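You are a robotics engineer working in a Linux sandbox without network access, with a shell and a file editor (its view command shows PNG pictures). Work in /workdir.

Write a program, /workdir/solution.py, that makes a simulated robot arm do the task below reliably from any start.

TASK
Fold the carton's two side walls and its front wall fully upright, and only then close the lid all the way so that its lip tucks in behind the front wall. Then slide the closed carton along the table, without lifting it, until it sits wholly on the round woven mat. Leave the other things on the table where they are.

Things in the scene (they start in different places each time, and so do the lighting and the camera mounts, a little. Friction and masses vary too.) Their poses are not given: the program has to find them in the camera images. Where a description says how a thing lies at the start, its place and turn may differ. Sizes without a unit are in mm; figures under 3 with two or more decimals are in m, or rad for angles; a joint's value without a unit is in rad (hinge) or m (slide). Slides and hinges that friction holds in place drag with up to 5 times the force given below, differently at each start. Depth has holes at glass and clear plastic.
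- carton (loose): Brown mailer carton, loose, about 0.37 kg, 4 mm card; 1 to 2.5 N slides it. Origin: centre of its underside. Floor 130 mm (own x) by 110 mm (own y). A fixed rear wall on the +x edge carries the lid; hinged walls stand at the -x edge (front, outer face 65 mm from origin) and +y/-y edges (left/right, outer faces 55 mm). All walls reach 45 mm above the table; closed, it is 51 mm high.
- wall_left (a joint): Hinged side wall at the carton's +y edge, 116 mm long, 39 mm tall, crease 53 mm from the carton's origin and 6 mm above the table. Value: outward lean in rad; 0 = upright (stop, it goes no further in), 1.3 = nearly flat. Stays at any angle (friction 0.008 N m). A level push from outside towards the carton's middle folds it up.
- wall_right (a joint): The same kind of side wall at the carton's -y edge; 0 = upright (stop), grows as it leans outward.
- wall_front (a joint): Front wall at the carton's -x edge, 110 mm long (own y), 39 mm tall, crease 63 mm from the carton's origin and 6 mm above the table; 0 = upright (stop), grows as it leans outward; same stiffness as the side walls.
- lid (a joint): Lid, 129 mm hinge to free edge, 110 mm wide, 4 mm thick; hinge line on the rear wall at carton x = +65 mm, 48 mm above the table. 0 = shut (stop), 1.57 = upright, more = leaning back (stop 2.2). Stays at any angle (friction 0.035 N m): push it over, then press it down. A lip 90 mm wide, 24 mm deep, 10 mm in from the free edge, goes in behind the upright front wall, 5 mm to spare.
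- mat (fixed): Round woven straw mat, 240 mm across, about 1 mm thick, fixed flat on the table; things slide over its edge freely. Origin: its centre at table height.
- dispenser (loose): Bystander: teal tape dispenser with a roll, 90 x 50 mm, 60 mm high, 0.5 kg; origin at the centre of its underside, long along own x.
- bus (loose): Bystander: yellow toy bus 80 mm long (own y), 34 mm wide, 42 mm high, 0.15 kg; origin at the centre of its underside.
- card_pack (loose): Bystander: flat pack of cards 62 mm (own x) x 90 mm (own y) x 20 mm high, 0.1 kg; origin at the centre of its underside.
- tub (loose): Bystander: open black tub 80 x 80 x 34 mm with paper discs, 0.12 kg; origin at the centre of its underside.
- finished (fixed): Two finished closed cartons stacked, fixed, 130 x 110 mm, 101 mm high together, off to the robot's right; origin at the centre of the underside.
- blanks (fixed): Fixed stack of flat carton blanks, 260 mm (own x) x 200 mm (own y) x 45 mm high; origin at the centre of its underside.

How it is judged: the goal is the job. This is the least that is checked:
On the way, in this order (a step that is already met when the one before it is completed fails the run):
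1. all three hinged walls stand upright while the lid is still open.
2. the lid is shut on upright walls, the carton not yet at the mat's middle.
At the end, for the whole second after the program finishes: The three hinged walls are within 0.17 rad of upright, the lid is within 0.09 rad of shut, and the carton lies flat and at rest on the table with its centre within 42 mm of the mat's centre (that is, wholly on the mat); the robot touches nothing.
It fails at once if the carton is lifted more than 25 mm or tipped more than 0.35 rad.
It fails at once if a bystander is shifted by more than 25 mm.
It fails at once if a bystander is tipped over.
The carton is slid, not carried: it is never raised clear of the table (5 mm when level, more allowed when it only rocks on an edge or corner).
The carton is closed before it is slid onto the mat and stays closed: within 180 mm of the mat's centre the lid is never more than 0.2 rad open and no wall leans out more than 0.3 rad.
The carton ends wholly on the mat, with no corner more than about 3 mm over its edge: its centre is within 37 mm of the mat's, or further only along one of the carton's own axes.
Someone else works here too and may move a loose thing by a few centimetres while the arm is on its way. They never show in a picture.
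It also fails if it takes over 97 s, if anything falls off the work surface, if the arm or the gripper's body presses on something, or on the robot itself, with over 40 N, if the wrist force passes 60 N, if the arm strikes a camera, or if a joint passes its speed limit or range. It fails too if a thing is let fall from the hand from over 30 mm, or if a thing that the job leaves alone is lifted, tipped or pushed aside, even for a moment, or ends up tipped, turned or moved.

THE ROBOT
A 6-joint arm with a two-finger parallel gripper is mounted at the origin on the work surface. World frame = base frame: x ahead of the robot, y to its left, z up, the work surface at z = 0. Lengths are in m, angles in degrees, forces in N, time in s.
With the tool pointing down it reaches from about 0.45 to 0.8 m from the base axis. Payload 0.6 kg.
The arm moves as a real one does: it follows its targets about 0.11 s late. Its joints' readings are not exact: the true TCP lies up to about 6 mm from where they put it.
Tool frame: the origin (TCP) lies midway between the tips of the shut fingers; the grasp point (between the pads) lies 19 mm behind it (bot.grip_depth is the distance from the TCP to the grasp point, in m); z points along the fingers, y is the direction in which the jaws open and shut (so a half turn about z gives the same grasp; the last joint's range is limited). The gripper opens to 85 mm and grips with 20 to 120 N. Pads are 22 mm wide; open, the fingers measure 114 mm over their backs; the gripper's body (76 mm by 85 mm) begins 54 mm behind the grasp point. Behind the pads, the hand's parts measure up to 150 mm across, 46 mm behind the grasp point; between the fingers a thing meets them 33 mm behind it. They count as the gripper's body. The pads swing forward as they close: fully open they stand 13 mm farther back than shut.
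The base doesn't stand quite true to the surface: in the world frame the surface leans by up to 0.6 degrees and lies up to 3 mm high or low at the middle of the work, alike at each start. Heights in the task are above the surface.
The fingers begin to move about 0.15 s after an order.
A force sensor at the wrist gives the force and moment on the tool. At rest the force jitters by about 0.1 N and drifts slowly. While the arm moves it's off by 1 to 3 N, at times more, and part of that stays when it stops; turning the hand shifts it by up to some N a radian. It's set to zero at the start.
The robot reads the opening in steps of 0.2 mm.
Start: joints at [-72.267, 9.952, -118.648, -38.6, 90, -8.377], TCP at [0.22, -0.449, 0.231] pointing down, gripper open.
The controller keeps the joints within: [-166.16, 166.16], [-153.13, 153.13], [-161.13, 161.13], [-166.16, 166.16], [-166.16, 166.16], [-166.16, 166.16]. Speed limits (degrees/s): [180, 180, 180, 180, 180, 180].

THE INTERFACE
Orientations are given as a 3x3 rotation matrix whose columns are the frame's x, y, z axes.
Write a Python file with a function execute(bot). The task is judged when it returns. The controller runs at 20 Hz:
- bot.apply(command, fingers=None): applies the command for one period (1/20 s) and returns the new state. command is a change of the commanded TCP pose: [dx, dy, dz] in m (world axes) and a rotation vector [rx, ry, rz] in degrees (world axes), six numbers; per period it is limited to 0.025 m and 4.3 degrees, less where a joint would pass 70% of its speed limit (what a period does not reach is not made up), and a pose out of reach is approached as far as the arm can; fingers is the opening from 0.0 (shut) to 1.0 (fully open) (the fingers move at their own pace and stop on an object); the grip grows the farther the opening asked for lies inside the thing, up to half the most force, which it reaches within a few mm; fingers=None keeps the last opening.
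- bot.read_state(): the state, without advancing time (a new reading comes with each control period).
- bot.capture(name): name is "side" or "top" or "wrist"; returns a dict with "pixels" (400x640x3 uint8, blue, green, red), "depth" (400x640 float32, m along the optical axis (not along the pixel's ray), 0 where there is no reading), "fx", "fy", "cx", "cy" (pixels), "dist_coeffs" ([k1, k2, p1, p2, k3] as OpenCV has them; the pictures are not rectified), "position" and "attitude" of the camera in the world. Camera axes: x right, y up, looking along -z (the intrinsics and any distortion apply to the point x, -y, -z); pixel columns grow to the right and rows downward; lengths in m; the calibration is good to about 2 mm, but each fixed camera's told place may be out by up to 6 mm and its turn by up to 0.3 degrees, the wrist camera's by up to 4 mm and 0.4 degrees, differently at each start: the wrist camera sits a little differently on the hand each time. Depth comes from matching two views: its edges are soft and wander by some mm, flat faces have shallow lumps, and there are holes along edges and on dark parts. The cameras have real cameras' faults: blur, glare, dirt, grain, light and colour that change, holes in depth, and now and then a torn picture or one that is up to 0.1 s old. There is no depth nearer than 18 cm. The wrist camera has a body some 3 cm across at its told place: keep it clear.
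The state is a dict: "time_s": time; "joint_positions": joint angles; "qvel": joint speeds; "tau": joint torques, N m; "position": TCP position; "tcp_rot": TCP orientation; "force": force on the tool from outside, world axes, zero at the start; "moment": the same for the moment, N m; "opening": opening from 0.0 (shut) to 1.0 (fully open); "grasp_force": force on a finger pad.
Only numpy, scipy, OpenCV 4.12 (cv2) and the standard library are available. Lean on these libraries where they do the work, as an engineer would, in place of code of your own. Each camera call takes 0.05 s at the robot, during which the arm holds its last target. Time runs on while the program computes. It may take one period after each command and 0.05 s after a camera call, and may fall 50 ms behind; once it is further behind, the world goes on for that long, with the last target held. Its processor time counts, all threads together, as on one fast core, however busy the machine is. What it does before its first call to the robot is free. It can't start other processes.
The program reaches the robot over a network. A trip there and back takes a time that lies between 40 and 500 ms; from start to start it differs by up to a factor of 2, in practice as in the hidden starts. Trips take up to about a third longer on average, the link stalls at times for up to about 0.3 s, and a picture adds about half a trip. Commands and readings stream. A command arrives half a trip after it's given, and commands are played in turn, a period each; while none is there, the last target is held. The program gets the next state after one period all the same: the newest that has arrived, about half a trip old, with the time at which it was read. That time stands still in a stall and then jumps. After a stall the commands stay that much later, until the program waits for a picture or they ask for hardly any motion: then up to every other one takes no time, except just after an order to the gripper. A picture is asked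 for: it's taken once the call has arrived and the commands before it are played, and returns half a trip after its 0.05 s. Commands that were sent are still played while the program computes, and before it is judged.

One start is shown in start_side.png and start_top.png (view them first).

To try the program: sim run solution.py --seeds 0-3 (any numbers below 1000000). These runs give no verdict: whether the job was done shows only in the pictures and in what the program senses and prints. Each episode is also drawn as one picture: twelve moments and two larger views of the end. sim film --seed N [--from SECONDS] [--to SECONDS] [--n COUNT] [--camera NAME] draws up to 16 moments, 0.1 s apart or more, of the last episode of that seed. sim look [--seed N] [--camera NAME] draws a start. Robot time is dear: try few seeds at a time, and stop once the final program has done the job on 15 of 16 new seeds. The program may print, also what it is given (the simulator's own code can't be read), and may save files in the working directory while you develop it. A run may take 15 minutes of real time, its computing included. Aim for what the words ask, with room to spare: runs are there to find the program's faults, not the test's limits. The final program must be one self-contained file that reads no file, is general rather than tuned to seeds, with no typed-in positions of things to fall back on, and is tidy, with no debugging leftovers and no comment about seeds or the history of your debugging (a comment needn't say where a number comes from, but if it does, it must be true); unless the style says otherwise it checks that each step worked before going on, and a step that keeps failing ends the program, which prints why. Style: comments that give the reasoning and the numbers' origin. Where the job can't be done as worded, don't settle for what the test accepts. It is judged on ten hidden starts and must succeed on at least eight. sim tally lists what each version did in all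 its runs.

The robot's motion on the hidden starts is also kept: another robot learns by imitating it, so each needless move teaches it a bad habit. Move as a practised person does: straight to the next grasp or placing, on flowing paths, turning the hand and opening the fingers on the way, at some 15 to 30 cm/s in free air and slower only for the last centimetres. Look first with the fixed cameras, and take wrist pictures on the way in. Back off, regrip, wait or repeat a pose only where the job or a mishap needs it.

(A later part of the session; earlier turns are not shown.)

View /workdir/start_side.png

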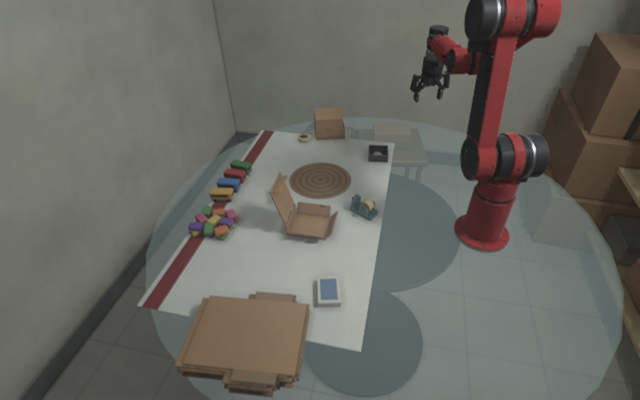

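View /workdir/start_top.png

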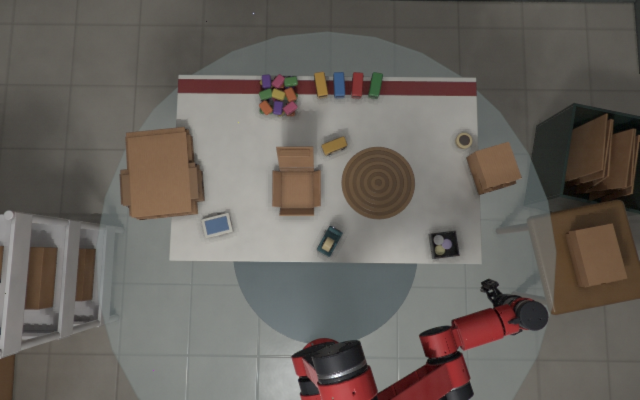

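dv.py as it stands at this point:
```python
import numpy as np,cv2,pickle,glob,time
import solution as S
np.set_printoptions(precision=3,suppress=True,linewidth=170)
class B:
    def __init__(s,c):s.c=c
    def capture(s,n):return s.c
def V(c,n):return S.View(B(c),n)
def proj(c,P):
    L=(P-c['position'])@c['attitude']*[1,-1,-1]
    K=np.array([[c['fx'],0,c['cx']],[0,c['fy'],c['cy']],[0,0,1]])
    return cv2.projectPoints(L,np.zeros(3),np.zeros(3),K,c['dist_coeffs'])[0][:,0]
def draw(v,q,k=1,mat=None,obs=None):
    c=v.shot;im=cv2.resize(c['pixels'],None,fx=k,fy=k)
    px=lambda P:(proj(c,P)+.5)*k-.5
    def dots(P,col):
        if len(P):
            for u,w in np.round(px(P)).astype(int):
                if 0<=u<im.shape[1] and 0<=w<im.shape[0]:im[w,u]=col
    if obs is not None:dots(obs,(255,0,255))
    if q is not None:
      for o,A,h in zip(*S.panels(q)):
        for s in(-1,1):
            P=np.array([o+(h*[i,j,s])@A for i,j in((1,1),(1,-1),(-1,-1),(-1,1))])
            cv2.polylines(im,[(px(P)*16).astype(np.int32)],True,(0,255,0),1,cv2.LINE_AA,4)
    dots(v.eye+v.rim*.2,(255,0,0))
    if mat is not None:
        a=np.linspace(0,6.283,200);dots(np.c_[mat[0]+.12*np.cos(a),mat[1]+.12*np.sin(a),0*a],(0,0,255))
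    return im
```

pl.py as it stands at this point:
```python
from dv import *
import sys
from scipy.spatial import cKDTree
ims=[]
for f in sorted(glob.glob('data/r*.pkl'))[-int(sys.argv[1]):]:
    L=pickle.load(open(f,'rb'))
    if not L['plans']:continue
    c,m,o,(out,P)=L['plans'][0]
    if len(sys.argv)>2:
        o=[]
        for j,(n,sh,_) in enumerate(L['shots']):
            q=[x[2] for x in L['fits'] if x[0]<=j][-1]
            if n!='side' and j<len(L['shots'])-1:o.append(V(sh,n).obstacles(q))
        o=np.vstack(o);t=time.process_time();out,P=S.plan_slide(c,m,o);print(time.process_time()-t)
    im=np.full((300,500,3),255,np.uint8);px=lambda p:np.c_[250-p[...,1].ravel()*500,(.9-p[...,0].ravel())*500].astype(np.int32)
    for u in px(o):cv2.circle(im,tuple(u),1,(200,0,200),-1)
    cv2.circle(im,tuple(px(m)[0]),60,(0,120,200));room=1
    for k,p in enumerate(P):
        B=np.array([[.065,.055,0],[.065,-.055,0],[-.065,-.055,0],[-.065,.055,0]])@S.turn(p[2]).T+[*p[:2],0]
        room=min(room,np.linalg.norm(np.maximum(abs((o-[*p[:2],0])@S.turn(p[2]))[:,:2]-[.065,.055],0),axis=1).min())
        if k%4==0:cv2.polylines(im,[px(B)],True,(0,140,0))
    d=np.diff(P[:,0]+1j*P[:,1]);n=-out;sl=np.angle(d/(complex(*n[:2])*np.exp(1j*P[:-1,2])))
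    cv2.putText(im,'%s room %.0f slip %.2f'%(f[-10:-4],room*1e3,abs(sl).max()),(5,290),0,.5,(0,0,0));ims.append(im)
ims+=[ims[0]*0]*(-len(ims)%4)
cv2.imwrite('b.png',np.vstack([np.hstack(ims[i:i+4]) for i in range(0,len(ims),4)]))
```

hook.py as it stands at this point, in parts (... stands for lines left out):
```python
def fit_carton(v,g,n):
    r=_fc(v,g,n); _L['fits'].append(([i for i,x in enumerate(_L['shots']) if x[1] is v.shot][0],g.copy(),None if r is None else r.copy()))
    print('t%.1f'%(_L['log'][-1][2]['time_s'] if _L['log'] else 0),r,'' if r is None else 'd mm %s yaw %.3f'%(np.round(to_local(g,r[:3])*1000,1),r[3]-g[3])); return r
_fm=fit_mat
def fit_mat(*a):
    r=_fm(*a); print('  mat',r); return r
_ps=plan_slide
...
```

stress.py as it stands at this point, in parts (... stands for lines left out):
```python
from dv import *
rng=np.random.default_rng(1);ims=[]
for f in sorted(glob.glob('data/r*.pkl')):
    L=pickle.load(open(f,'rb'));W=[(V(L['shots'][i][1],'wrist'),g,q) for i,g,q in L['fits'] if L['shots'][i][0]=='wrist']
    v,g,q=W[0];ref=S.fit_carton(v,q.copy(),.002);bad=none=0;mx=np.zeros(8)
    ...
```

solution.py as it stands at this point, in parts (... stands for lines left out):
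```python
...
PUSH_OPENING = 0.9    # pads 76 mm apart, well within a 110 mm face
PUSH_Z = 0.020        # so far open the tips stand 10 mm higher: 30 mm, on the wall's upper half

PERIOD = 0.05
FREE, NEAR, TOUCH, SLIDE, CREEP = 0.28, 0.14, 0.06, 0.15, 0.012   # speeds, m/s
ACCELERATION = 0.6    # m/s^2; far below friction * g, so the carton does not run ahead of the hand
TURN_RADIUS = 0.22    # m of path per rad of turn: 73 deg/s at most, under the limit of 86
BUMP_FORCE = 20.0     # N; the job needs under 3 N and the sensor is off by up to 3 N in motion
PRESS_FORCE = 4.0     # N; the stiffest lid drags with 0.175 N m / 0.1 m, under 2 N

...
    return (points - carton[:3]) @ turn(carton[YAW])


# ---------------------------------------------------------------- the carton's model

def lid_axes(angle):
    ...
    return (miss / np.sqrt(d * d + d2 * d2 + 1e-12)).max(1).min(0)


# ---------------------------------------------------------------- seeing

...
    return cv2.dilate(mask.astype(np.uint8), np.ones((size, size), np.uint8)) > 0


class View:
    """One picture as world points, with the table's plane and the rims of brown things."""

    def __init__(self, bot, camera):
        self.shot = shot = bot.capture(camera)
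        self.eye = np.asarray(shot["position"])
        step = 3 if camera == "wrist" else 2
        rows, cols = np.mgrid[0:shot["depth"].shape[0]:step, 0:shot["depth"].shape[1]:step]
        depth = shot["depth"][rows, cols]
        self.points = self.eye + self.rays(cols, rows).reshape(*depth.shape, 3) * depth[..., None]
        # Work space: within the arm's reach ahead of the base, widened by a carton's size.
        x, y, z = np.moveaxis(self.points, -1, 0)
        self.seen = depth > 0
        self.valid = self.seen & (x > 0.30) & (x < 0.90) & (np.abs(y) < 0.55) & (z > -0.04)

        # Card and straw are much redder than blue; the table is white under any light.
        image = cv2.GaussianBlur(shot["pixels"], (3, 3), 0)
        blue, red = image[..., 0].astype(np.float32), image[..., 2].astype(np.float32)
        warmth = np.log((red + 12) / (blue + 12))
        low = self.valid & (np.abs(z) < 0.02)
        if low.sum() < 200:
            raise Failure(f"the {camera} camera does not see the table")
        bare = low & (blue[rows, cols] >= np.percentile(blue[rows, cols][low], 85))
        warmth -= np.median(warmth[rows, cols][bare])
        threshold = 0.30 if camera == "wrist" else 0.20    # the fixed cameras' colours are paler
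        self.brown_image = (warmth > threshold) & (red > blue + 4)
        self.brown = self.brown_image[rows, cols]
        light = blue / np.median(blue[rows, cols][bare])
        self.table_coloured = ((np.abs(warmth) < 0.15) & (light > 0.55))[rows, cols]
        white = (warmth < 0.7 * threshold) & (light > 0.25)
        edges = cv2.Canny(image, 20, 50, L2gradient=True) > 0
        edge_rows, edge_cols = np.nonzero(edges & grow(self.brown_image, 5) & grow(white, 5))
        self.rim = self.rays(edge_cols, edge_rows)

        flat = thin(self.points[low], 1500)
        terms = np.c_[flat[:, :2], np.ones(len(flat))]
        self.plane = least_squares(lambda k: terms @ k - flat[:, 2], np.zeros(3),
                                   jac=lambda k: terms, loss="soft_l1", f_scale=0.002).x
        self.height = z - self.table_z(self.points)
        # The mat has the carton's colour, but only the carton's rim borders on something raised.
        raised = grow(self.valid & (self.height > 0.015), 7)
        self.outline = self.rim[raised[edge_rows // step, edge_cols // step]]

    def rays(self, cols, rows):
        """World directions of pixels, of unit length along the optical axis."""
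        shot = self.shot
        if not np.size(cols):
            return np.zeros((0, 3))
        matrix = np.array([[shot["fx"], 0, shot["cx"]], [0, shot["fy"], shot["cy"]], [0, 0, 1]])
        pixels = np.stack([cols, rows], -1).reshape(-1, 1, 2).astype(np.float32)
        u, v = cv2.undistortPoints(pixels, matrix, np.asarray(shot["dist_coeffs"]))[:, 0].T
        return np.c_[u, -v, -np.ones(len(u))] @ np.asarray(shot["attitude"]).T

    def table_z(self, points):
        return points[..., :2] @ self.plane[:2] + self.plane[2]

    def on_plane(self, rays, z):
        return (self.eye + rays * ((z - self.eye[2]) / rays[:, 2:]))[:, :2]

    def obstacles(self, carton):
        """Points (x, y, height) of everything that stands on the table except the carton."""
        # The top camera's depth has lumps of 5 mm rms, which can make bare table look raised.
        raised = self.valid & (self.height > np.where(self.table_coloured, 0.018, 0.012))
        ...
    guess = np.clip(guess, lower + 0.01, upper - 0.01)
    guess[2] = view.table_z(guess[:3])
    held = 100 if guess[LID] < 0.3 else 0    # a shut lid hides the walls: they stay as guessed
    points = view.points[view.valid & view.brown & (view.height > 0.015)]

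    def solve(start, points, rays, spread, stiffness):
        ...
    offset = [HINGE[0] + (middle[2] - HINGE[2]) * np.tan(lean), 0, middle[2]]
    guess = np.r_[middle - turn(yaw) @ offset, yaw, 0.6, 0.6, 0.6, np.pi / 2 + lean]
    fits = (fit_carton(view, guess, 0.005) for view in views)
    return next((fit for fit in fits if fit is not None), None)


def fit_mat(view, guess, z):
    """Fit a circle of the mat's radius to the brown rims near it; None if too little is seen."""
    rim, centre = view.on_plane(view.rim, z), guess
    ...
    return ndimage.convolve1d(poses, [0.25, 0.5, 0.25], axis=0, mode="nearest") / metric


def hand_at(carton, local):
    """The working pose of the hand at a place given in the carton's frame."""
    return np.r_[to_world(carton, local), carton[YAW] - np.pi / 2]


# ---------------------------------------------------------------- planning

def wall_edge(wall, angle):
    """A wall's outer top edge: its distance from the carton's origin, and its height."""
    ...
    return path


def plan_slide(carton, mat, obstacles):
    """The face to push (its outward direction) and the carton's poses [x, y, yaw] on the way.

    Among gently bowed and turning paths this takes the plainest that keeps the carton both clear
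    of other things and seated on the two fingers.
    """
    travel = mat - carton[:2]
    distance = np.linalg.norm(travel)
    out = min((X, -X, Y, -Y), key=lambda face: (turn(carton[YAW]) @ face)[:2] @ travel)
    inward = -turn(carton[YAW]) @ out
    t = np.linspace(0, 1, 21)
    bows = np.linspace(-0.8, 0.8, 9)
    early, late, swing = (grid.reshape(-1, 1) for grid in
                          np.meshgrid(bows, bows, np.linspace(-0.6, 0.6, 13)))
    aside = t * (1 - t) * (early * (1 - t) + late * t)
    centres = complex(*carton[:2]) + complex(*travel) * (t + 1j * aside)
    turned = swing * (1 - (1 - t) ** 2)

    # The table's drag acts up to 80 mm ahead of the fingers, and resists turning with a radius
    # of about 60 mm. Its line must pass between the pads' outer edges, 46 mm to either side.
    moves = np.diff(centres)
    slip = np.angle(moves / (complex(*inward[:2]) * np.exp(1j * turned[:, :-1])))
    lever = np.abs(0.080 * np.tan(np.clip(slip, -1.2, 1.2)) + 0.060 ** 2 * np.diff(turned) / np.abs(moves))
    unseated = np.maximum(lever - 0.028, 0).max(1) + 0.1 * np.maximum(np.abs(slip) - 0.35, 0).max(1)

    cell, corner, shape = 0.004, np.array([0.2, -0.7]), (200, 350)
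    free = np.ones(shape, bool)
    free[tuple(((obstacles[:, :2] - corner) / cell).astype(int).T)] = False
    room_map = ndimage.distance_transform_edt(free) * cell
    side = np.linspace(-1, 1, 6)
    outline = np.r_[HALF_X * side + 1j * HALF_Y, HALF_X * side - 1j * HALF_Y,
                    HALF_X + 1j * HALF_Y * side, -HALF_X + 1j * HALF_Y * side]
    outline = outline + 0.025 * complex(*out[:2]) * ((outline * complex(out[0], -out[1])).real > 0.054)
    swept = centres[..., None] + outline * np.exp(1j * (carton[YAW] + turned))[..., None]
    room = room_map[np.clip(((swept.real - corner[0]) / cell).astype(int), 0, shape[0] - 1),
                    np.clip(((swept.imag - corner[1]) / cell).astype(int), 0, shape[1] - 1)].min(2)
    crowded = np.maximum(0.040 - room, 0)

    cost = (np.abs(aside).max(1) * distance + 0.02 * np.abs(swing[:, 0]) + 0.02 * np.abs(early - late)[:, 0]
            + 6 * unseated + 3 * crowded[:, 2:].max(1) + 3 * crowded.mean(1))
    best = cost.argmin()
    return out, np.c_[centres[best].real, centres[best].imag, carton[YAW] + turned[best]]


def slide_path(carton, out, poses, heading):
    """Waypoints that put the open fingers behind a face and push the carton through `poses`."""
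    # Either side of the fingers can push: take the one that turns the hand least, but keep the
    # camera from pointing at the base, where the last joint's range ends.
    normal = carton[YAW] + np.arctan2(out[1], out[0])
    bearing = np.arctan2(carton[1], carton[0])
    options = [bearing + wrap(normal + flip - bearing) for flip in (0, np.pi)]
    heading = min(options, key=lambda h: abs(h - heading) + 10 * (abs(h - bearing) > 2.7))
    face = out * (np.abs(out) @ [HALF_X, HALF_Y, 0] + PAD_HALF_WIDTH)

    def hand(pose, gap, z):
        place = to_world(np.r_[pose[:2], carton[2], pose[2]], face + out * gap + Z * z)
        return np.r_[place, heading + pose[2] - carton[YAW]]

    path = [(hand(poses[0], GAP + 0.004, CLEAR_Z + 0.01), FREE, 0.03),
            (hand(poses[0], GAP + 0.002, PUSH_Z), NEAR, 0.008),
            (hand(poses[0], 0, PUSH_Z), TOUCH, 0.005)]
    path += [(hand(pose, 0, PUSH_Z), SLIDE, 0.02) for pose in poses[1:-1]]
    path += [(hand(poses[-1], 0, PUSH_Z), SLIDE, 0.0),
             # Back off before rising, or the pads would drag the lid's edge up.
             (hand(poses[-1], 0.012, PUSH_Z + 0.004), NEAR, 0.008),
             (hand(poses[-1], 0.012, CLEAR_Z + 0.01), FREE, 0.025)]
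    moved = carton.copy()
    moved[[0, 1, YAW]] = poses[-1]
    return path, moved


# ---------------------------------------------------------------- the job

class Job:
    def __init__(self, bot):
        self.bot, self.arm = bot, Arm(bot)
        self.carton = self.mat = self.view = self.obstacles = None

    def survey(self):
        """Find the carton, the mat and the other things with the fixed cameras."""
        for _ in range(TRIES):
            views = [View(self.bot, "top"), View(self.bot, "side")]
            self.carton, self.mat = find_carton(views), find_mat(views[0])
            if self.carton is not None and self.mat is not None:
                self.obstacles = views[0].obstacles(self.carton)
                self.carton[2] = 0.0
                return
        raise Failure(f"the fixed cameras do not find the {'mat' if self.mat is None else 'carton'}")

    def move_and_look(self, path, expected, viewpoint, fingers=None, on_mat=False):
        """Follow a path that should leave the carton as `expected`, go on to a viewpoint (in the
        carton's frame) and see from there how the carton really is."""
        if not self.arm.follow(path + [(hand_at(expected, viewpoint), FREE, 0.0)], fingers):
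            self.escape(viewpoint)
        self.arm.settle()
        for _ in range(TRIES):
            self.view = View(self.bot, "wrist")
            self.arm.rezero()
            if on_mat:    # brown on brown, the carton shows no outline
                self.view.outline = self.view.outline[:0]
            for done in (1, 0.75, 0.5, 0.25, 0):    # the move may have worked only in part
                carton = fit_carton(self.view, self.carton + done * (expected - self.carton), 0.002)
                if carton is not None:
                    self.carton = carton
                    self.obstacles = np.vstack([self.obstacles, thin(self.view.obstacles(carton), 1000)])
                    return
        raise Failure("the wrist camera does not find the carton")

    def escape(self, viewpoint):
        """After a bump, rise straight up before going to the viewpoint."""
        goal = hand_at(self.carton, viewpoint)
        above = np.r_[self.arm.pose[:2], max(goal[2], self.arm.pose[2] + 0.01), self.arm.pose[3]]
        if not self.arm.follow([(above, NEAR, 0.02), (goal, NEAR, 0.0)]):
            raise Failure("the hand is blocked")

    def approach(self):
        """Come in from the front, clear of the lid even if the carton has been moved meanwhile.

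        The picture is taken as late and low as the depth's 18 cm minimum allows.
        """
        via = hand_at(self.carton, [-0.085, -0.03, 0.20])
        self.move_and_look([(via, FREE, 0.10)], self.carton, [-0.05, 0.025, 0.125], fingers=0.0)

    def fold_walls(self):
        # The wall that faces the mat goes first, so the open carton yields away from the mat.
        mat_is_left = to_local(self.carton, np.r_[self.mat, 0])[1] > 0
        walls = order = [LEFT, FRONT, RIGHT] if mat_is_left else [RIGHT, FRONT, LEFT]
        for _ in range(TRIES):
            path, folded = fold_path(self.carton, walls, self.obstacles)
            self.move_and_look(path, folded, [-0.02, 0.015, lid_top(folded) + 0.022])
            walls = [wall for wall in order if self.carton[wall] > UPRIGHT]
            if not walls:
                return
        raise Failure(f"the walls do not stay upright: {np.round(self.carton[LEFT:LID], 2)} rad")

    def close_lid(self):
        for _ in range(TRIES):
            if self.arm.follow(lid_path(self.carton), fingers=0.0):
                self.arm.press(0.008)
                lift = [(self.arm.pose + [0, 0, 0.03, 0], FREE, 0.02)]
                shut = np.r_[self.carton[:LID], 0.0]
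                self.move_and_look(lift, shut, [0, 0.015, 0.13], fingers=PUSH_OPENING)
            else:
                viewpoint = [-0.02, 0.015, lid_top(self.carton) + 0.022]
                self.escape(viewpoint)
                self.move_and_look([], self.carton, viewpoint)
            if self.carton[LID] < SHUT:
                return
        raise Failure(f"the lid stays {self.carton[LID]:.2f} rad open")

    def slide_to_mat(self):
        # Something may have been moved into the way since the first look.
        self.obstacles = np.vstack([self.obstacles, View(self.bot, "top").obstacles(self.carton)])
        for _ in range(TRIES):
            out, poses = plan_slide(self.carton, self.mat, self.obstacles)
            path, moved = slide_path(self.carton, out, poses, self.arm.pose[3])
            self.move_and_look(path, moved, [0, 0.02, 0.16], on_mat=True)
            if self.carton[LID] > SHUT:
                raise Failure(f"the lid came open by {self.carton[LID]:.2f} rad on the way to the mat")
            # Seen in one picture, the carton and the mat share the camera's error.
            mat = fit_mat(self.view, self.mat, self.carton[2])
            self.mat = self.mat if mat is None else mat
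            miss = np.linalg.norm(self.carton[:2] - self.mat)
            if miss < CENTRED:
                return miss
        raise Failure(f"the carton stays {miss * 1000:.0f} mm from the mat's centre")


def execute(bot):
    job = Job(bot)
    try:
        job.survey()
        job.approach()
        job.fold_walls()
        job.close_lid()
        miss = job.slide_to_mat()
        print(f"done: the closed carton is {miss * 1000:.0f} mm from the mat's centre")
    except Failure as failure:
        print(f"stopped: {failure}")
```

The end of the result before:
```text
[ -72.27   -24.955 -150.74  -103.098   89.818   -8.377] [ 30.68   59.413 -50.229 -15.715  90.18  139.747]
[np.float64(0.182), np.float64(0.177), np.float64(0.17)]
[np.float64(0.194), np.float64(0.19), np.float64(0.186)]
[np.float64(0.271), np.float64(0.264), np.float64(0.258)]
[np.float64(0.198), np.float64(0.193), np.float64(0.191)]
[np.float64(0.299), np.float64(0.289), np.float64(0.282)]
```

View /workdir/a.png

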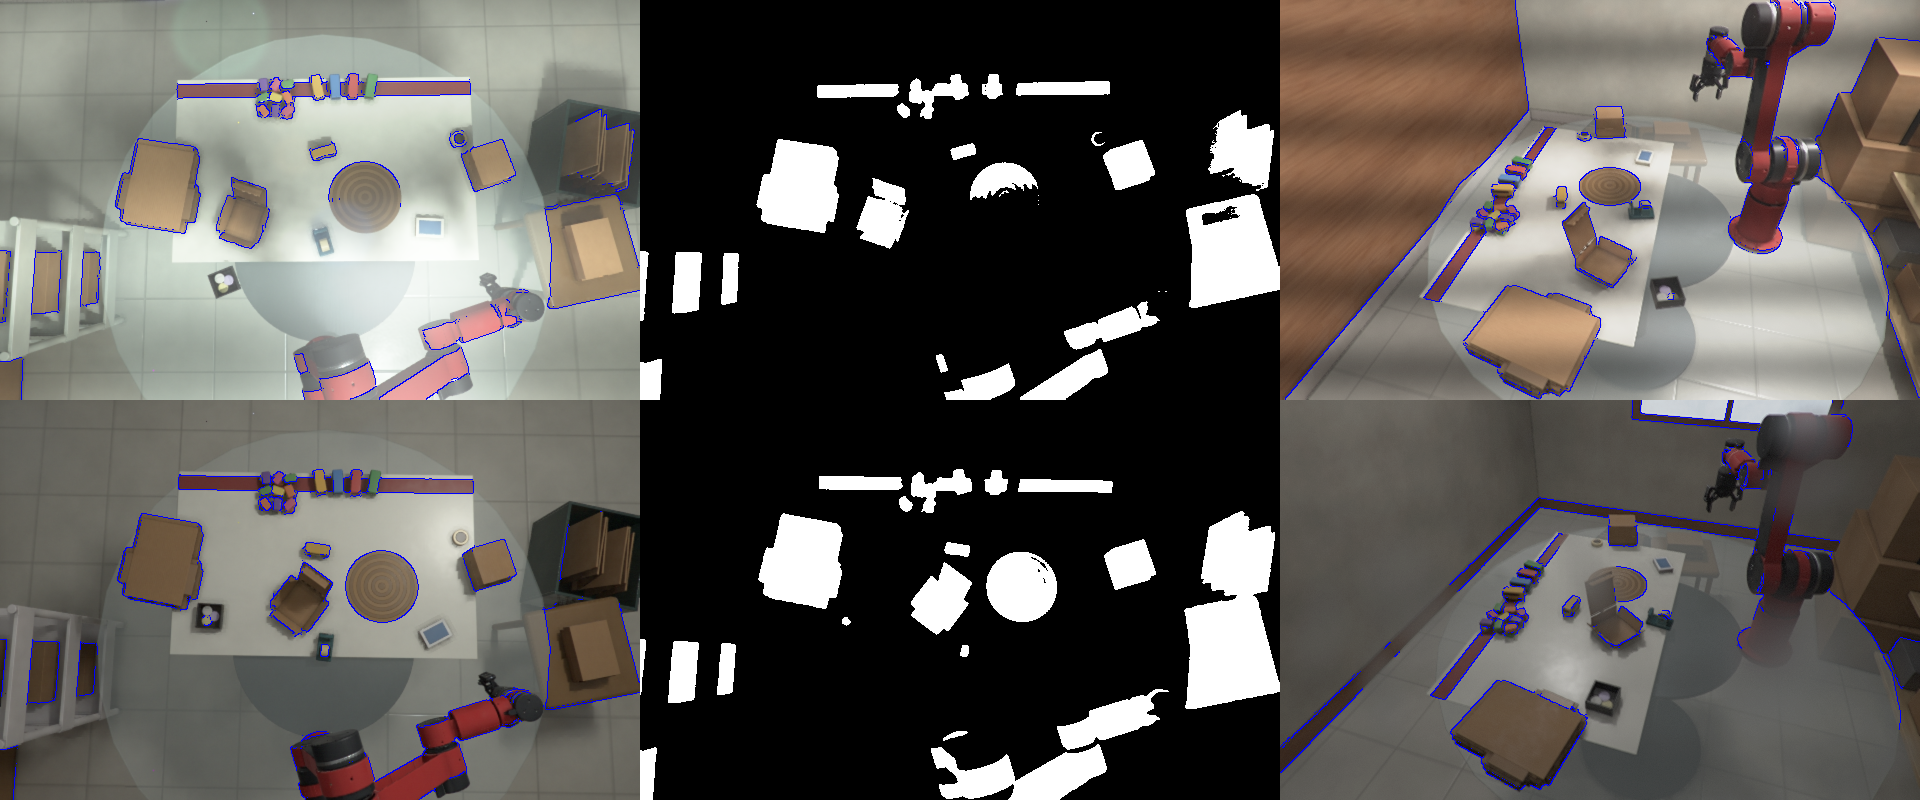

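```bash
cd /workdir; python3 - <<'E'
s=open('solution.py').read()
def rep(a,b):
    global s
    assert s.count(a)==1,a
    s=s.replace(a,b)
def between(a,b,new):
    global s
    i=s.index(a);j=s.index(b,i);s=s[:i]+new+s[j:]
between("class View:","    def obstacles(",'''class View:
    """One picture as world points, with the table's plane and the outlines of brown things."""

    def __init__(self, bot, camera):
        self.shot = shot = bot.capture(camera)
        self.eye, self.attitude = np.asarray(shot["position"]), np.asarray(shot["attitude"])
        self.matrix = np.array([[shot["fx"], 0, shot["cx"]], [0, shot["fy"], shot["cy"]], [0, 0, 1]])
        step = 3 if camera == "wrist" else 2
        rows, cols = np.mgrid[0:shot["depth"].shape[0]:step, 0:shot["depth"].shape[1]:step]
        depth = shot["depth"][rows, cols]
        self.points = self.eye + self.rays(cols, rows).reshape(*depth.shape, 3) * depth[..., None]
        xy, z = self.points[..., :2], self.points[..., 2]
        self.seen = depth > 0
        self.valid = self.seen & ((xy > AREA_FROM) & (xy < AREA_TO)).all(-1) & (z > -0.04)

        low = self.valid & (np.abs(z) < 0.02)
        if low.sum() < 200:
            raise Failure(f"the {camera} camera does not see the table")
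        flat = thin(self.points[low], 1500)
        terms = np.c_[flat[:, :2], np.ones(len(flat))]
        self.plane = least_squares(lambda k: terms @ k - flat[:, 2], np.zeros(3),
                                   jac=lambda k: terms, loss="soft_l1", f_scale=0.002).x
        self.height = z - self.table_z(self.points)

        # Card is much redder than blue. The lightest bare table tells what white is in this light.
        image = cv2.GaussianBlur(shot["pixels"], (3, 3), 0)
        self.blue, red = image[..., 0].astype(np.float32), image[..., 2].astype(np.float32)
        warmth = np.log((red + 12) / (self.blue + 12))
        bare = low & (self.blue[rows, cols] >= np.percentile(self.blue[rows, cols][low], 85))
        warmth -= np.median(warmth[rows, cols][bare])
        light = self.blue / np.median(self.blue[rows, cols][bare])
        self.table_coloured = ((np.abs(warmth) < 0.15) & (light > 0.55))[rows, cols]
        threshold = 0.30 if camera == "wrist" else 0.20    # the fixed cameras' colours are paler
        brown = (warmth > threshold) & (red > self.blue + 4)
        white = (warmth < 0.7 * threshold) & (light > 0.25)
        edges = cv2.Canny(image, 20, 50, L2gradient=True) > 0
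        rows, cols = np.nonzero(edges & grow(brown, 5) & grow(white, 5))
        # The mat has the carton's colour, but its rim borders on nothing raised.
        raised = grow(self.valid & (self.height > 0.015), 7)[rows // step, cols // step]
        self.outline = self.rays(cols[raised], rows[raised])

    def rays(self, cols, rows):
        """World directions of pixels, of unit length along the optical axis."""
        if not np.size(cols):
            return np.zeros((0, 3))
        pixels = np.stack([cols, rows], -1).reshape(-1, 1, 2).astype(np.float32)
        u, v = cv2.undistortPoints(pixels, self.matrix, np.asarray(self.shot["dist_coeffs"]))[:, 0].T
        return np.c_[u, -v, -np.ones(len(u))] @ self.attitude.T

    def table_z(self, points):
        return points[..., :2] @ self.plane[:2] + self.plane[2]

    def plan_view(self, corner, shape, cell, z):
        """The blue channel on a level plane at height z; rows run along x, columns along y."""
        grid = np.c_[Y * cell, X * cell, np.r_[corner, z] - self.eye]
        to_camera = np.diag([1, -1, -1]) @ self.attitude.T @ grid
        maps = cv2.initUndistortRectifyMap(self.matrix, np.asarray(self.shot["dist_coeffs"]),
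                                           np.linalg.inv(to_camera), np.eye(3), shape[::-1], cv2.CV_32FC1)
        return cv2.remap(self.blue, *maps, cv2.INTER_LINEAR, borderMode=cv2.BORDER_REPLICATE)

''')
rep("view.points[view.valid & view.brown & (view.height > 0.015)]","view.points[view.valid & (view.height > 0.015)]")
rep("    return next((fit for fit in fits if fit is not None), None)\n","    return next((fit for fit in fits if fit is not None), guess)\n")
between("def fit_mat(","# ------------",'''def find_mat(view, area_from, area_to, z):
    """The best centre for the mat in an area, and how much of its rim shows there (0 to 1).

    Glare can wash out the straw's colour, so this goes by shape: all round the mat, the picture
    gets lighter straight outwards.
    """
    cell = 0.003
    shape = tuple(int(n) for n in (area_to - area_from) / cell)
    image = cv2.GaussianBlur(np.log(view.plan_view(area_from, shape, cell, z) + 12), (0, 0), 1.0)
    slopes = np.array(np.gradient(image))
    slopes /= np.linalg.norm(slopes, axis=0) + 0.02    # faint slopes are grain and soft shadow
    reach = round(MAT_RADIUS / cell) + 2
    offsets = np.mgrid[-reach:reach + 1, -reach:reach + 1]
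    radius = np.linalg.norm(offsets, axis=0)
    ring = np.maximum(1 - np.abs(radius - MAT_RADIUS / cell), 0)
    score = sum(cv2.filter2D(slope, -1, offset / np.maximum(radius, 1) * ring / ring.sum(),
                             borderType=cv2.BORDER_CONSTANT) for slope, offset in zip(slopes, offsets))
    return area_from + cell * np.array(np.unravel_index(score.argmax(), shape)), score.max()


''')
rep('''PERIOD = 0.05
''','''# The table that matters: the arm's reach ahead of the base, widened by about a carton's size.
AREA_FROM, AREA_TO = np.array([0.30, -0.55]), np.array([0.90, 0.55])
RIM_SEEN = 0.35       # mat score below which a round edge is not believed

PERIOD = 0.05
''')
rep('''BUMP_FORCE =''','''MAX_TWIST = 2.7       # heading less bearing from the base: 155 deg; the last joint ends at 166
BUMP_FORCE =''')
between("def hand_at(","# ------------",'''def hand_at(carton, local):
    """The working pose of the hand at a place given in the carton's frame."""
    place = to_world(carton, local)
    return np.r_[place, max(carton[YAW] - np.pi / 2, np.arctan2(place[1], place[0]) - MAX_TWIST)]


''')
between("def plan_slide(","class Job:",'''def plan_slide(carton, mat, obstacles):
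    """The face to push (its outward direction) and the carton's poses [x, y, yaw] on the way.

    Among gently bowed and turning paths this takes the plainest that keeps the carton both clear
    of other things and seated on the two fingers. Level positions are complex numbers here.
    """
    cell = 0.004
    free = np.ones(((AREA_TO - AREA_FROM) / cell + 1).astype(int), bool)
    free[tuple(((obstacles[:, :2] - AREA_FROM) / cell).astype(int).T)] = False
    room_map = ndimage.distance_transform_edt(free) * cell

    travel = complex(*(mat - carton[:2]))
    t, bows = np.linspace(0, 1, 21), np.linspace(-0.8, 0.8, 9)
    early, late, swing = (grid.reshape(-1, 1) for grid in
                          np.meshgrid(bows, bows, np.linspace(-0.8, 0.8, 17)))
    aside = t * (1 - t) * (early * (1 - t) + late * t)
    centres = complex(*carton[:2]) + travel * (t + 1j * aside)
    yaws = carton[YAW] + swing * (1 - (1 - t) ** 2)
    moves = np.diff(centres)
    detour = np.abs(aside).max(1) * abs(travel) + 0.02 * (np.abs(swing) + np.abs(early - late))[:, 0]
    side = np.linspace(-1, 1, 6)
    outline = np.r_[HALF_X * side + 1j * HALF_Y, HALF_X * side - 1j * HALF_Y,
                    HALF_X + 1j * HALF_Y * side, -HALF_X + 1j * HALF_Y * side]

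    plans = []
    for out in (X, -X, Y, -Y):
        inward = -complex(*out[:2])
        if abs(np.angle(travel / (inward * np.exp(1j * carton[YAW])))) > 1.0:
            continue
        # The table's drag acts about 80 mm ahead of the fingers, and resists turning with a radius
        # of about 60 mm. Its line must stay well inside the pads' outer edges, 46 mm to each side.
        slip = np.angle(moves / (inward * np.exp(1j * yaws[:, :-1])))
        lever = 0.080 * np.tan(np.clip(slip, -1.2, 1.2)) + 0.060 ** 2 * np.diff(yaws) / np.abs(moves)
        unseated = (np.maximum(np.abs(lever) - 0.028, 0).max(1)
                    + 0.1 * np.maximum(np.abs(slip) - 0.35, 0).max(1))

        # The fingers add 25 mm behind the pushed face; 40 mm of room covers the cameras' errors.
        with_fingers = outline - 0.025 * inward * ((outline / inward).real < -0.054)
        swept = centres[..., None] + with_fingers * np.exp(1j * yaws)[..., None]
        cells = [(swept.real - AREA_FROM[0]) / cell, (swept.imag - AREA_FROM[1]) / cell]
        room = ndimage.map_coordinates(room_map, cells, order=0, mode="nearest").min(2)
        crowded = np.maximum(0.040 - room, 0)

        # Pushing the front or the rear takes a quarter turn of the hand, which counts as a detour.
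        cost = (detour + 0.02 * abs(out[0]) + 6 * unseated
                + 3 * crowded[:, 2:].max(1) + 3 * crowded.mean(1))
        best = cost.argmin()
        plans.append((cost[best], out, np.c_[centres[best].real, centres[best].imag, yaws[best]]))
    return min(plans, key=lambda plan: plan[0])[1:]


def slide_path(carton, out, poses, heading):
    """Waypoints that put the open fingers behind a face, push the carton through `poses` and
    rise to where the camera looks down on it; and where that leaves the carton."""
    # Either side of the fingers can push: take the one that turns the hand least and keeps the
    # last joint in range all the way.
    normal = carton[YAW] + np.arctan2(out[1], out[0])
    bearings, turned = np.arctan2(poses[:, 1], poses[:, 0]), poses[:, 2] - carton[YAW]
    options = [bearings[0] + wrap(normal + flip - bearings[0]) for flip in (0, np.pi)]
    heading = min(options, key=lambda h: abs(h - heading)
                  + 10 * (np.abs(h + turned - bearings).max() > MAX_TWIST - 0.1))
    face = out * (np.abs(out) @ [HALF_X, HALF_Y, 0] + PAD_HALF_WIDTH)

    def hand(pose, gap, z):
        place = to_world(np.r_[pose[:2], carton[2], pose[2]], face + out * gap + Z * z)
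        return np.r_[place, heading + pose[2] - carton[YAW]]

    moved = carton.copy()
    moved[[0, 1, YAW]] = poses[-1]
    last = heading + turned[-1]
    path = [(hand(poses[0], GAP + 0.004, CLEAR_Z + 0.01), FREE, 0.03),
            (hand(poses[0], GAP + 0.002, PUSH_Z), NEAR, 0.008),
            (hand(poses[0], 0, PUSH_Z), TOUCH, 0.005)]
    path += [(hand(pose, 0, PUSH_Z), SLIDE, 0.02) for pose in poses[1:-1]]
    path += [(hand(poses[-1], 0, PUSH_Z), SLIDE, 0.0),
             # Back off before rising, or the pads would drag the lid's edge up.
             (hand(poses[-1], 0.012, PUSH_Z + 0.004), NEAR, 0.008),
             (hand(poses[-1], 0.012, CLEAR_Z + 0.01), FREE, 0.025),
             (np.r_[moved[:3] + turn(last) @ [-0.02, 0, 0.16], last], FREE, 0.0)]
    return path, moved


# ---------------------------------------------------------------- the job

''')
between("class Job:","def execute(",'''class Job:
    def __init__(self, bot):
        self.bot, self.arm = bot, Arm(bot)
        self.carton = self.mat = self.obstacles = None

    def survey(self):
        """Find the carton, the mat and the other things with the fixed cameras."""
        for _ in range(TRIES):
            views = [View(self.bot, "top"), View(self.bot, "side")]
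            self.carton = find_carton(views)
            # The top camera comes first: seen from the side, an error in height shifts the mat.
            mats = (find_mat(view, AREA_FROM, AREA_TO, 0.0) for view in views)
            self.mat = next((centre for centre, score in mats if score > RIM_SEEN), None)
            if self.carton is not None and self.mat is not None:
                self.obstacles = views[0].obstacles(self.carton)
                self.carton[2] = 0.0
                return
        raise Failure(f"the fixed cameras do not find the {'mat' if self.mat is None else 'carton'}")

    def move_and_look(self, path, expected, fingers=None, on_mat=False):
        """Follow a path that should leave the carton as `expected` and ends at a viewpoint; from
        there, see how the carton really is. Returns the view."""
        if not self.arm.follow(path, fingers):
            self.escape()
        self.arm.settle()
        for _ in range(TRIES):
            view = View(self.bot, "wrist")
            self.arm.rezero()
            if on_mat:    # brown on brown, the carton shows no outline
                view.outline = view.outline[:0]
            for done in (1, 0.75, 0.5, 0.25, 0):    # the move may have worked only in part
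                carton = fit_carton(view, self.carton + done * (expected - self.carton), 0.002)
                if carton is not None:
                    self.carton = carton
                    self.obstacles = np.vstack([self.obstacles, thin(view.obstacles(carton), 1000)])
                    return view
        raise Failure("the wrist camera does not find the carton")

    def overhead(self):
        """The viewpoint above the carton from which the hand can go on over the lid."""
        return hand_at(self.carton, [-0.02, 0.015, max(lid_top(self.carton) + 0.022, 0.16)])

    def escape(self):
        """After a bump, rise straight up and go to where the whole carton can be seen."""
        goal = self.overhead()
        above = np.r_[self.arm.pose[:2], max(goal[2], self.arm.pose[2] + 0.01), self.arm.pose[3]]
        if not self.arm.follow([(above, NEAR, 0.02), (goal, NEAR, 0.0)]):
            raise Failure("the hand is blocked")

    def approach(self):
        """Come in from the front, clear of the lid even if the carton has been moved meanwhile,
        and look as late and as low as the depth's 18 cm minimum allows."""
        path = [(hand_at(self.carton, [-0.085, -0.03, 0.20]), FREE, 0.10),
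                (hand_at(self.carton, [-0.05, 0.025, 0.125]), FREE, 0.0)]
        self.move_and_look(path, self.carton, fingers=0.0)

    def fold_walls(self):
        # The wall that faces the mat goes first, so the open carton yields away from the mat.
        mat_is_left = to_local(self.carton, np.r_[self.mat, 0])[1] > 0
        walls = order = [LEFT, FRONT, RIGHT] if mat_is_left else [RIGHT, FRONT, LEFT]
        for _ in range(TRIES):
            path, folded = fold_path(self.carton, walls, self.obstacles)
            self.move_and_look(path + [(self.overhead(), FREE, 0.0)], folded)
            walls = [wall for wall in order if self.carton[wall] > UPRIGHT]
            if not walls:
                return
        raise Failure(f"the walls do not stay upright: {np.round(self.carton[LEFT:LID], 2)} rad")

    def close_lid(self):
        for _ in range(TRIES):
            if self.arm.follow(lid_path(self.carton), fingers=0.0):
                self.arm.press(0.008)
                path = [(self.arm.pose + [0, 0, 0.03, 0], FREE, 0.02),
                        (hand_at(self.carton, [0, 0.015, 0.13]), FREE, 0.0)]
                self.move_and_look(path, np.r_[self.carton[:LID], 0.0], fingers=PUSH_OPENING)
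            else:
                self.escape()
                self.move_and_look([(self.overhead(), NEAR, 0.0)], self.carton)
            if self.carton[LID] < SHUT:
                return
        raise Failure(f"the lid stays {self.carton[LID]:.2f} rad open")

    def slide_to_mat(self):
        """Returns how far the carton ends from the mat's centre."""
        # Something may have been moved into the way since the first look.
        self.obstacles = np.vstack([self.obstacles, View(self.bot, "top").obstacles(self.carton)])
        for _ in range(TRIES):
            out, poses = plan_slide(self.carton, self.mat, self.obstacles)
            path, moved = slide_path(self.carton, out, poses, self.arm.pose[3])
            view = self.move_and_look(path, moved, fingers=PUSH_OPENING, on_mat=True)
            if self.carton[LID] > SHUT:
                raise Failure(f"the lid came open by {self.carton[LID]:.2f} rad on the way to the mat")
            # Seen in one picture, the carton and the mat share the camera's error.
            centre, score = find_mat(view, self.mat - 0.16, self.mat + 0.16, self.carton[2])
            if score > RIM_SEEN:
                self.mat = centre
            miss = np.linalg.norm(self.carton[:2] - self.mat)
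            if miss < CENTRED:
                if score <= RIM_SEEN:
                    raise Failure("the carton has been slid, but no mat shows around it")
                return miss
        raise Failure(f"the carton stays {miss * 1000:.0f} mm from the mat's centre")


''')
open('solution.py','w').write(s)
s=open('hook.py').read()
rep("_fm=fit_mat\ndef fit_mat","_fm=find_mat\ndef find_mat");open('hook.py','w').write(s)
s=open('dv.py').read();rep("v.rim","v.outline");open('dv.py','w').write(s)
E
cat > t3.py <<'E'
from dv import *
for f in sorted(glob.glob('data/r*.pkl')):
    L=pickle.load(open(f,'rb'));vs=[V(c,n) for n,c,_ in L['shots'][:2]];t=time.process_time()
    ms=[S.find_mat(v,S.AREA_FROM,S.AREA_TO,0.) for v in vs];t=time.process_time()-t
    m=ms[0][0];w=S.find_mat(V(L['shots'][-1][1],'wrist'),m-.16,m+.16,L['fits'][-1][2][2])
    sg=np.sign(m[1]);false=[S.find_mat(v,np.array([.3,-.55 if sg>0 else m[1]+.13]),np.array([.9,m[1]-.13 if sg>0 else .55]),0.)[1] for v in vs]
    print(f[-10:-4],*['%s %.2f'%x for x in ms+[w]],'false',np.round(false,2),'t%.3f'%t,(S.find_carton(vs)-L['fits'][0][2])[[0,1,3,7]])
E
export OMP_NUM_THREADS=1; python3 t3.py; python3 stress.py; python3 pl.py 8 re
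```

View /workdir/b.png

```text
941289 [0.546 0.209] 0.89 [0.549 0.2  ] 0.87 [0.548 0.202] 0.82 false [0.37 0.38] t0.018 [-0.001 -0.     0.008  0.006]
941316 [ 0.573 -0.136] 0.89 [ 0.564 -0.133] 0.78 [ 0.566 -0.131] 0.81 false [0.39 0.3 ] t0.016 [ 0.001  0.002 -0.008 -0.006]
084203 [0.567 0.185] 0.88 [0.57  0.188] 0.84 [0.563 0.187] 0.84 false [0.41 0.34] t0.016 [-0.     0.    -0.003  0.002]
084313 [ 0.552 -0.175] 0.89 [ 0.555 -0.166] 0.84 [ 0.554 -0.17 ] 0.82 false [0.46 0.43] t0.014 [-0.    -0.     0.002  0.002]
084760 [ 0.564 -0.148] 0.90 [ 0.567 -0.142] 0.85 [ 0.554 -0.14 ] 0.89 false [0.37 0.34] t0.016 [ 0.    -0.     0.    -0.001]
084922 [0.525 0.14 ] 0.88 [0.525 0.143] 0.88 [0.521 0.151] 0.92 false [0.49 0.45] t0.015 [-0.     0.     0.002  0.001]
102103 [0.558 0.191] 0.89 [0.558 0.197] 0.86 [0.554 0.196] 0.87 false [0.47 0.39] t0.015 [ 0.     0.    -0.003  0.001]
102611 [ 0.579 -0.16 ] 0.90 [ 0.582 -0.157] 0.86 [ 0.578 -0.149] 0.89 false [0.31 0.37] t0.016 [ 0.001 -0.    -0.    -0.008]
372335 [ 0.522 -0.136] 0.84 [ 0.537 -0.139] 0.85 [ 0.521 -0.218] 0.19 false [0.41 0.38] t0.016 [ 0.    -0.     0.002 -0.001]
372773 [0.579 0.152] 0.88 [0.57  0.167] 0.85 [0.569 0.157] 0.83 false [0.38 0.35] t0.014 [ 0. -0.  0. -0.]
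373537 [ 0.549 -0.19 ] 0.89 [ 0.549 -0.178] 0.84 [ 0.551 -0.185] 0.84 false [0.46 0.28] t0.014 [-0.    -0.    -0.     0.001]
373680 [ 0.573 -0.175] 0.90 [ 0.57  -0.184] 0.83 [ 0.572 -0.167] 0.88 false [0.37 0.41] t0.015 [ 0.    -0.     0.001 -0.   ]
387085 [0.537 0.2  ] 0.89 [0.537 0.2  ] 0.81 [0.533 0.205] 0.85 false [0.41 0.39] t0.015 [ 0.    -0.    -0.    -0.002]
387868 [0.579 0.194] 0.86 [0.567 0.191] 0.87 [0.566 0.196] 0.84 false [0.37 0.37] t0.015 [ 0.    -0.    -0.001 -0.001]
387915 [0.567 0.161] 0.89 [0.573 0.155] 0.85 [0.563 0.163] 0.84 false [0.42 0.44] t0.015 [-0.    -0.     0.001  0.004]
389261 [ 0.552 -0.187] 0.88 [ 0.552 -0.181] 0.64 [ 0.554 -0.188] 0.80 false [0.45 0.36] t0.015 [ 0.    -0.     0.001 -0.001]
941289.pkl none 0 bad 1 [0.001 0.    0.    0.001 0.001 0.009 0.653 0.004] | walls from 0: [-0. -0. -0.] | folded [-0.015 -0.035  0.018] lid from 0 None
941316.pkl none 0 bad 0 [0.    0.    0.    0.001 0.006 0.007 0.008 0.004] | walls from 0: [-0. -0. -0.] | folded [-0.015 -0.057  0.033] lid from 0 None
084203.pkl none 0 bad 0 [0.    0.    0.    0.    0.003 0.    0.001 0.001] | walls from 0: [-0.001 -0.    -0.   ] | folded [-0.013  0.052  0.017] lid from 0 None
084313.pkl none 0 bad 0 [0.    0.    0.    0.    0.002 0.001 0.001 0.   ] | walls from 0: [-0.  0.  0.] | folded [-0.011 -0.041  0.026] lid from 0 None
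084760.pkl none 0 bad 0 [0.    0.    0.    0.    0.001 0.001 0.    0.   ] | walls from 0: [-0.    -0.001  0.   ] | folded [0.    0.05  0.034] lid from 0 None
084922.pkl none 0 bad 0 [0.    0.    0.001 0.001 0.169 0.01  0.014 0.078] | walls from 0: [-0.366  0.007  0.001] | folded [-0.006  0.018  0.03 ] lid from 0 None
102103.pkl none 0 bad 0 [0.    0.    0.001 0.001 0.04  0.003 0.007 0.006] | walls from 0: [ 0.    -0.001 -0.003] | folded [ 0.002 -0.041 -0.005] lid from 0 None
102611.pkl none 0 bad 0 [0.    0.    0.    0.003 0.015 0.007 0.014 0.077] | walls from 0: [ 0.003 -0.    -0.001] | folded [-0.007  0.036  0.025] lid from 0 [ 0.651  0.125 -0.004 -0.311  0.001 -0.     0.005  1.613]
372335.pkl none 0 bad 0 [0.    0.    0.    0.    0.001 0.    0.    0.   ] | walls from 0: [ 0.001 -0.    -0.   ] | folded [-0.017  0.028  0.027] lid from 0 None
372773.pkl none 0 bad 0 [0.    0.    0.    0.    0.001 0.    0.004 0.007] | walls from 0: [-0.003  0.003  0.005] | folded [ 0.005 -0.048  0.037] lid from 0 None
373537.pkl none 0 bad 0 [0.    0.    0.    0.    0.006 0.001 0.001 0.001] | walls from 0: [-0. -0. -0.] | folded [-0.018  0.037  0.024] lid from 0 None
373680.pkl none 0 bad 0 [0.    0.    0.    0.    0.01  0.    0.002 0.001] | walls from 0: [-0. -0. -0.] | folded [-0.017  0.013  0.026] lid from 0 [ 0.501  0.21  -0.004  0.241 -0.002  0.     0.005  1.689]
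387085.pkl none 0 bad 0 [0.    0.    0.    0.    0.002 0.001 0.004 0.001] | walls from 0: [-0.001 -0.     0.   ] | folded [-0.    -0.02   0.073] lid from 0 None
387868.pkl none 0 bad 0 [0.    0.    0.001 0.001 0.047 0.139 0.012 0.006] | walls from 0: [-0.008 -0.089  0.007] | folded [-0.009 -0.018  0.025] lid from 0 [ 0.467 -0.262 -0.    -0.125  0.003  0.     0.004  1.649]
387915.pkl none 0 bad 0 [0.001 0.001 0.003 0.002 0.054 0.025 0.02  0.048] | walls from 0: [ 0.    -0.002 -0.003] | folded [-0.015 -0.023  0.042] lid from 0 None
389261.pkl none 0 bad 0 [0.    0.    0.001 0.001 0.06  0.004 0.014 0.004] | walls from 0: [-0.     0.001  0.   ] | folded [-0.012  0.031 -0.002] lid from 0 [ 0.503  0.073 -0.002 -0.625 -0.     0.    -0.     1.834]
0.037117273000000006
0.023523488000000037
0.029615143999999982
0.02941533399999996
0.029738504
0.027505841999999836
0.04618910399999998
0.05727300599999996
```

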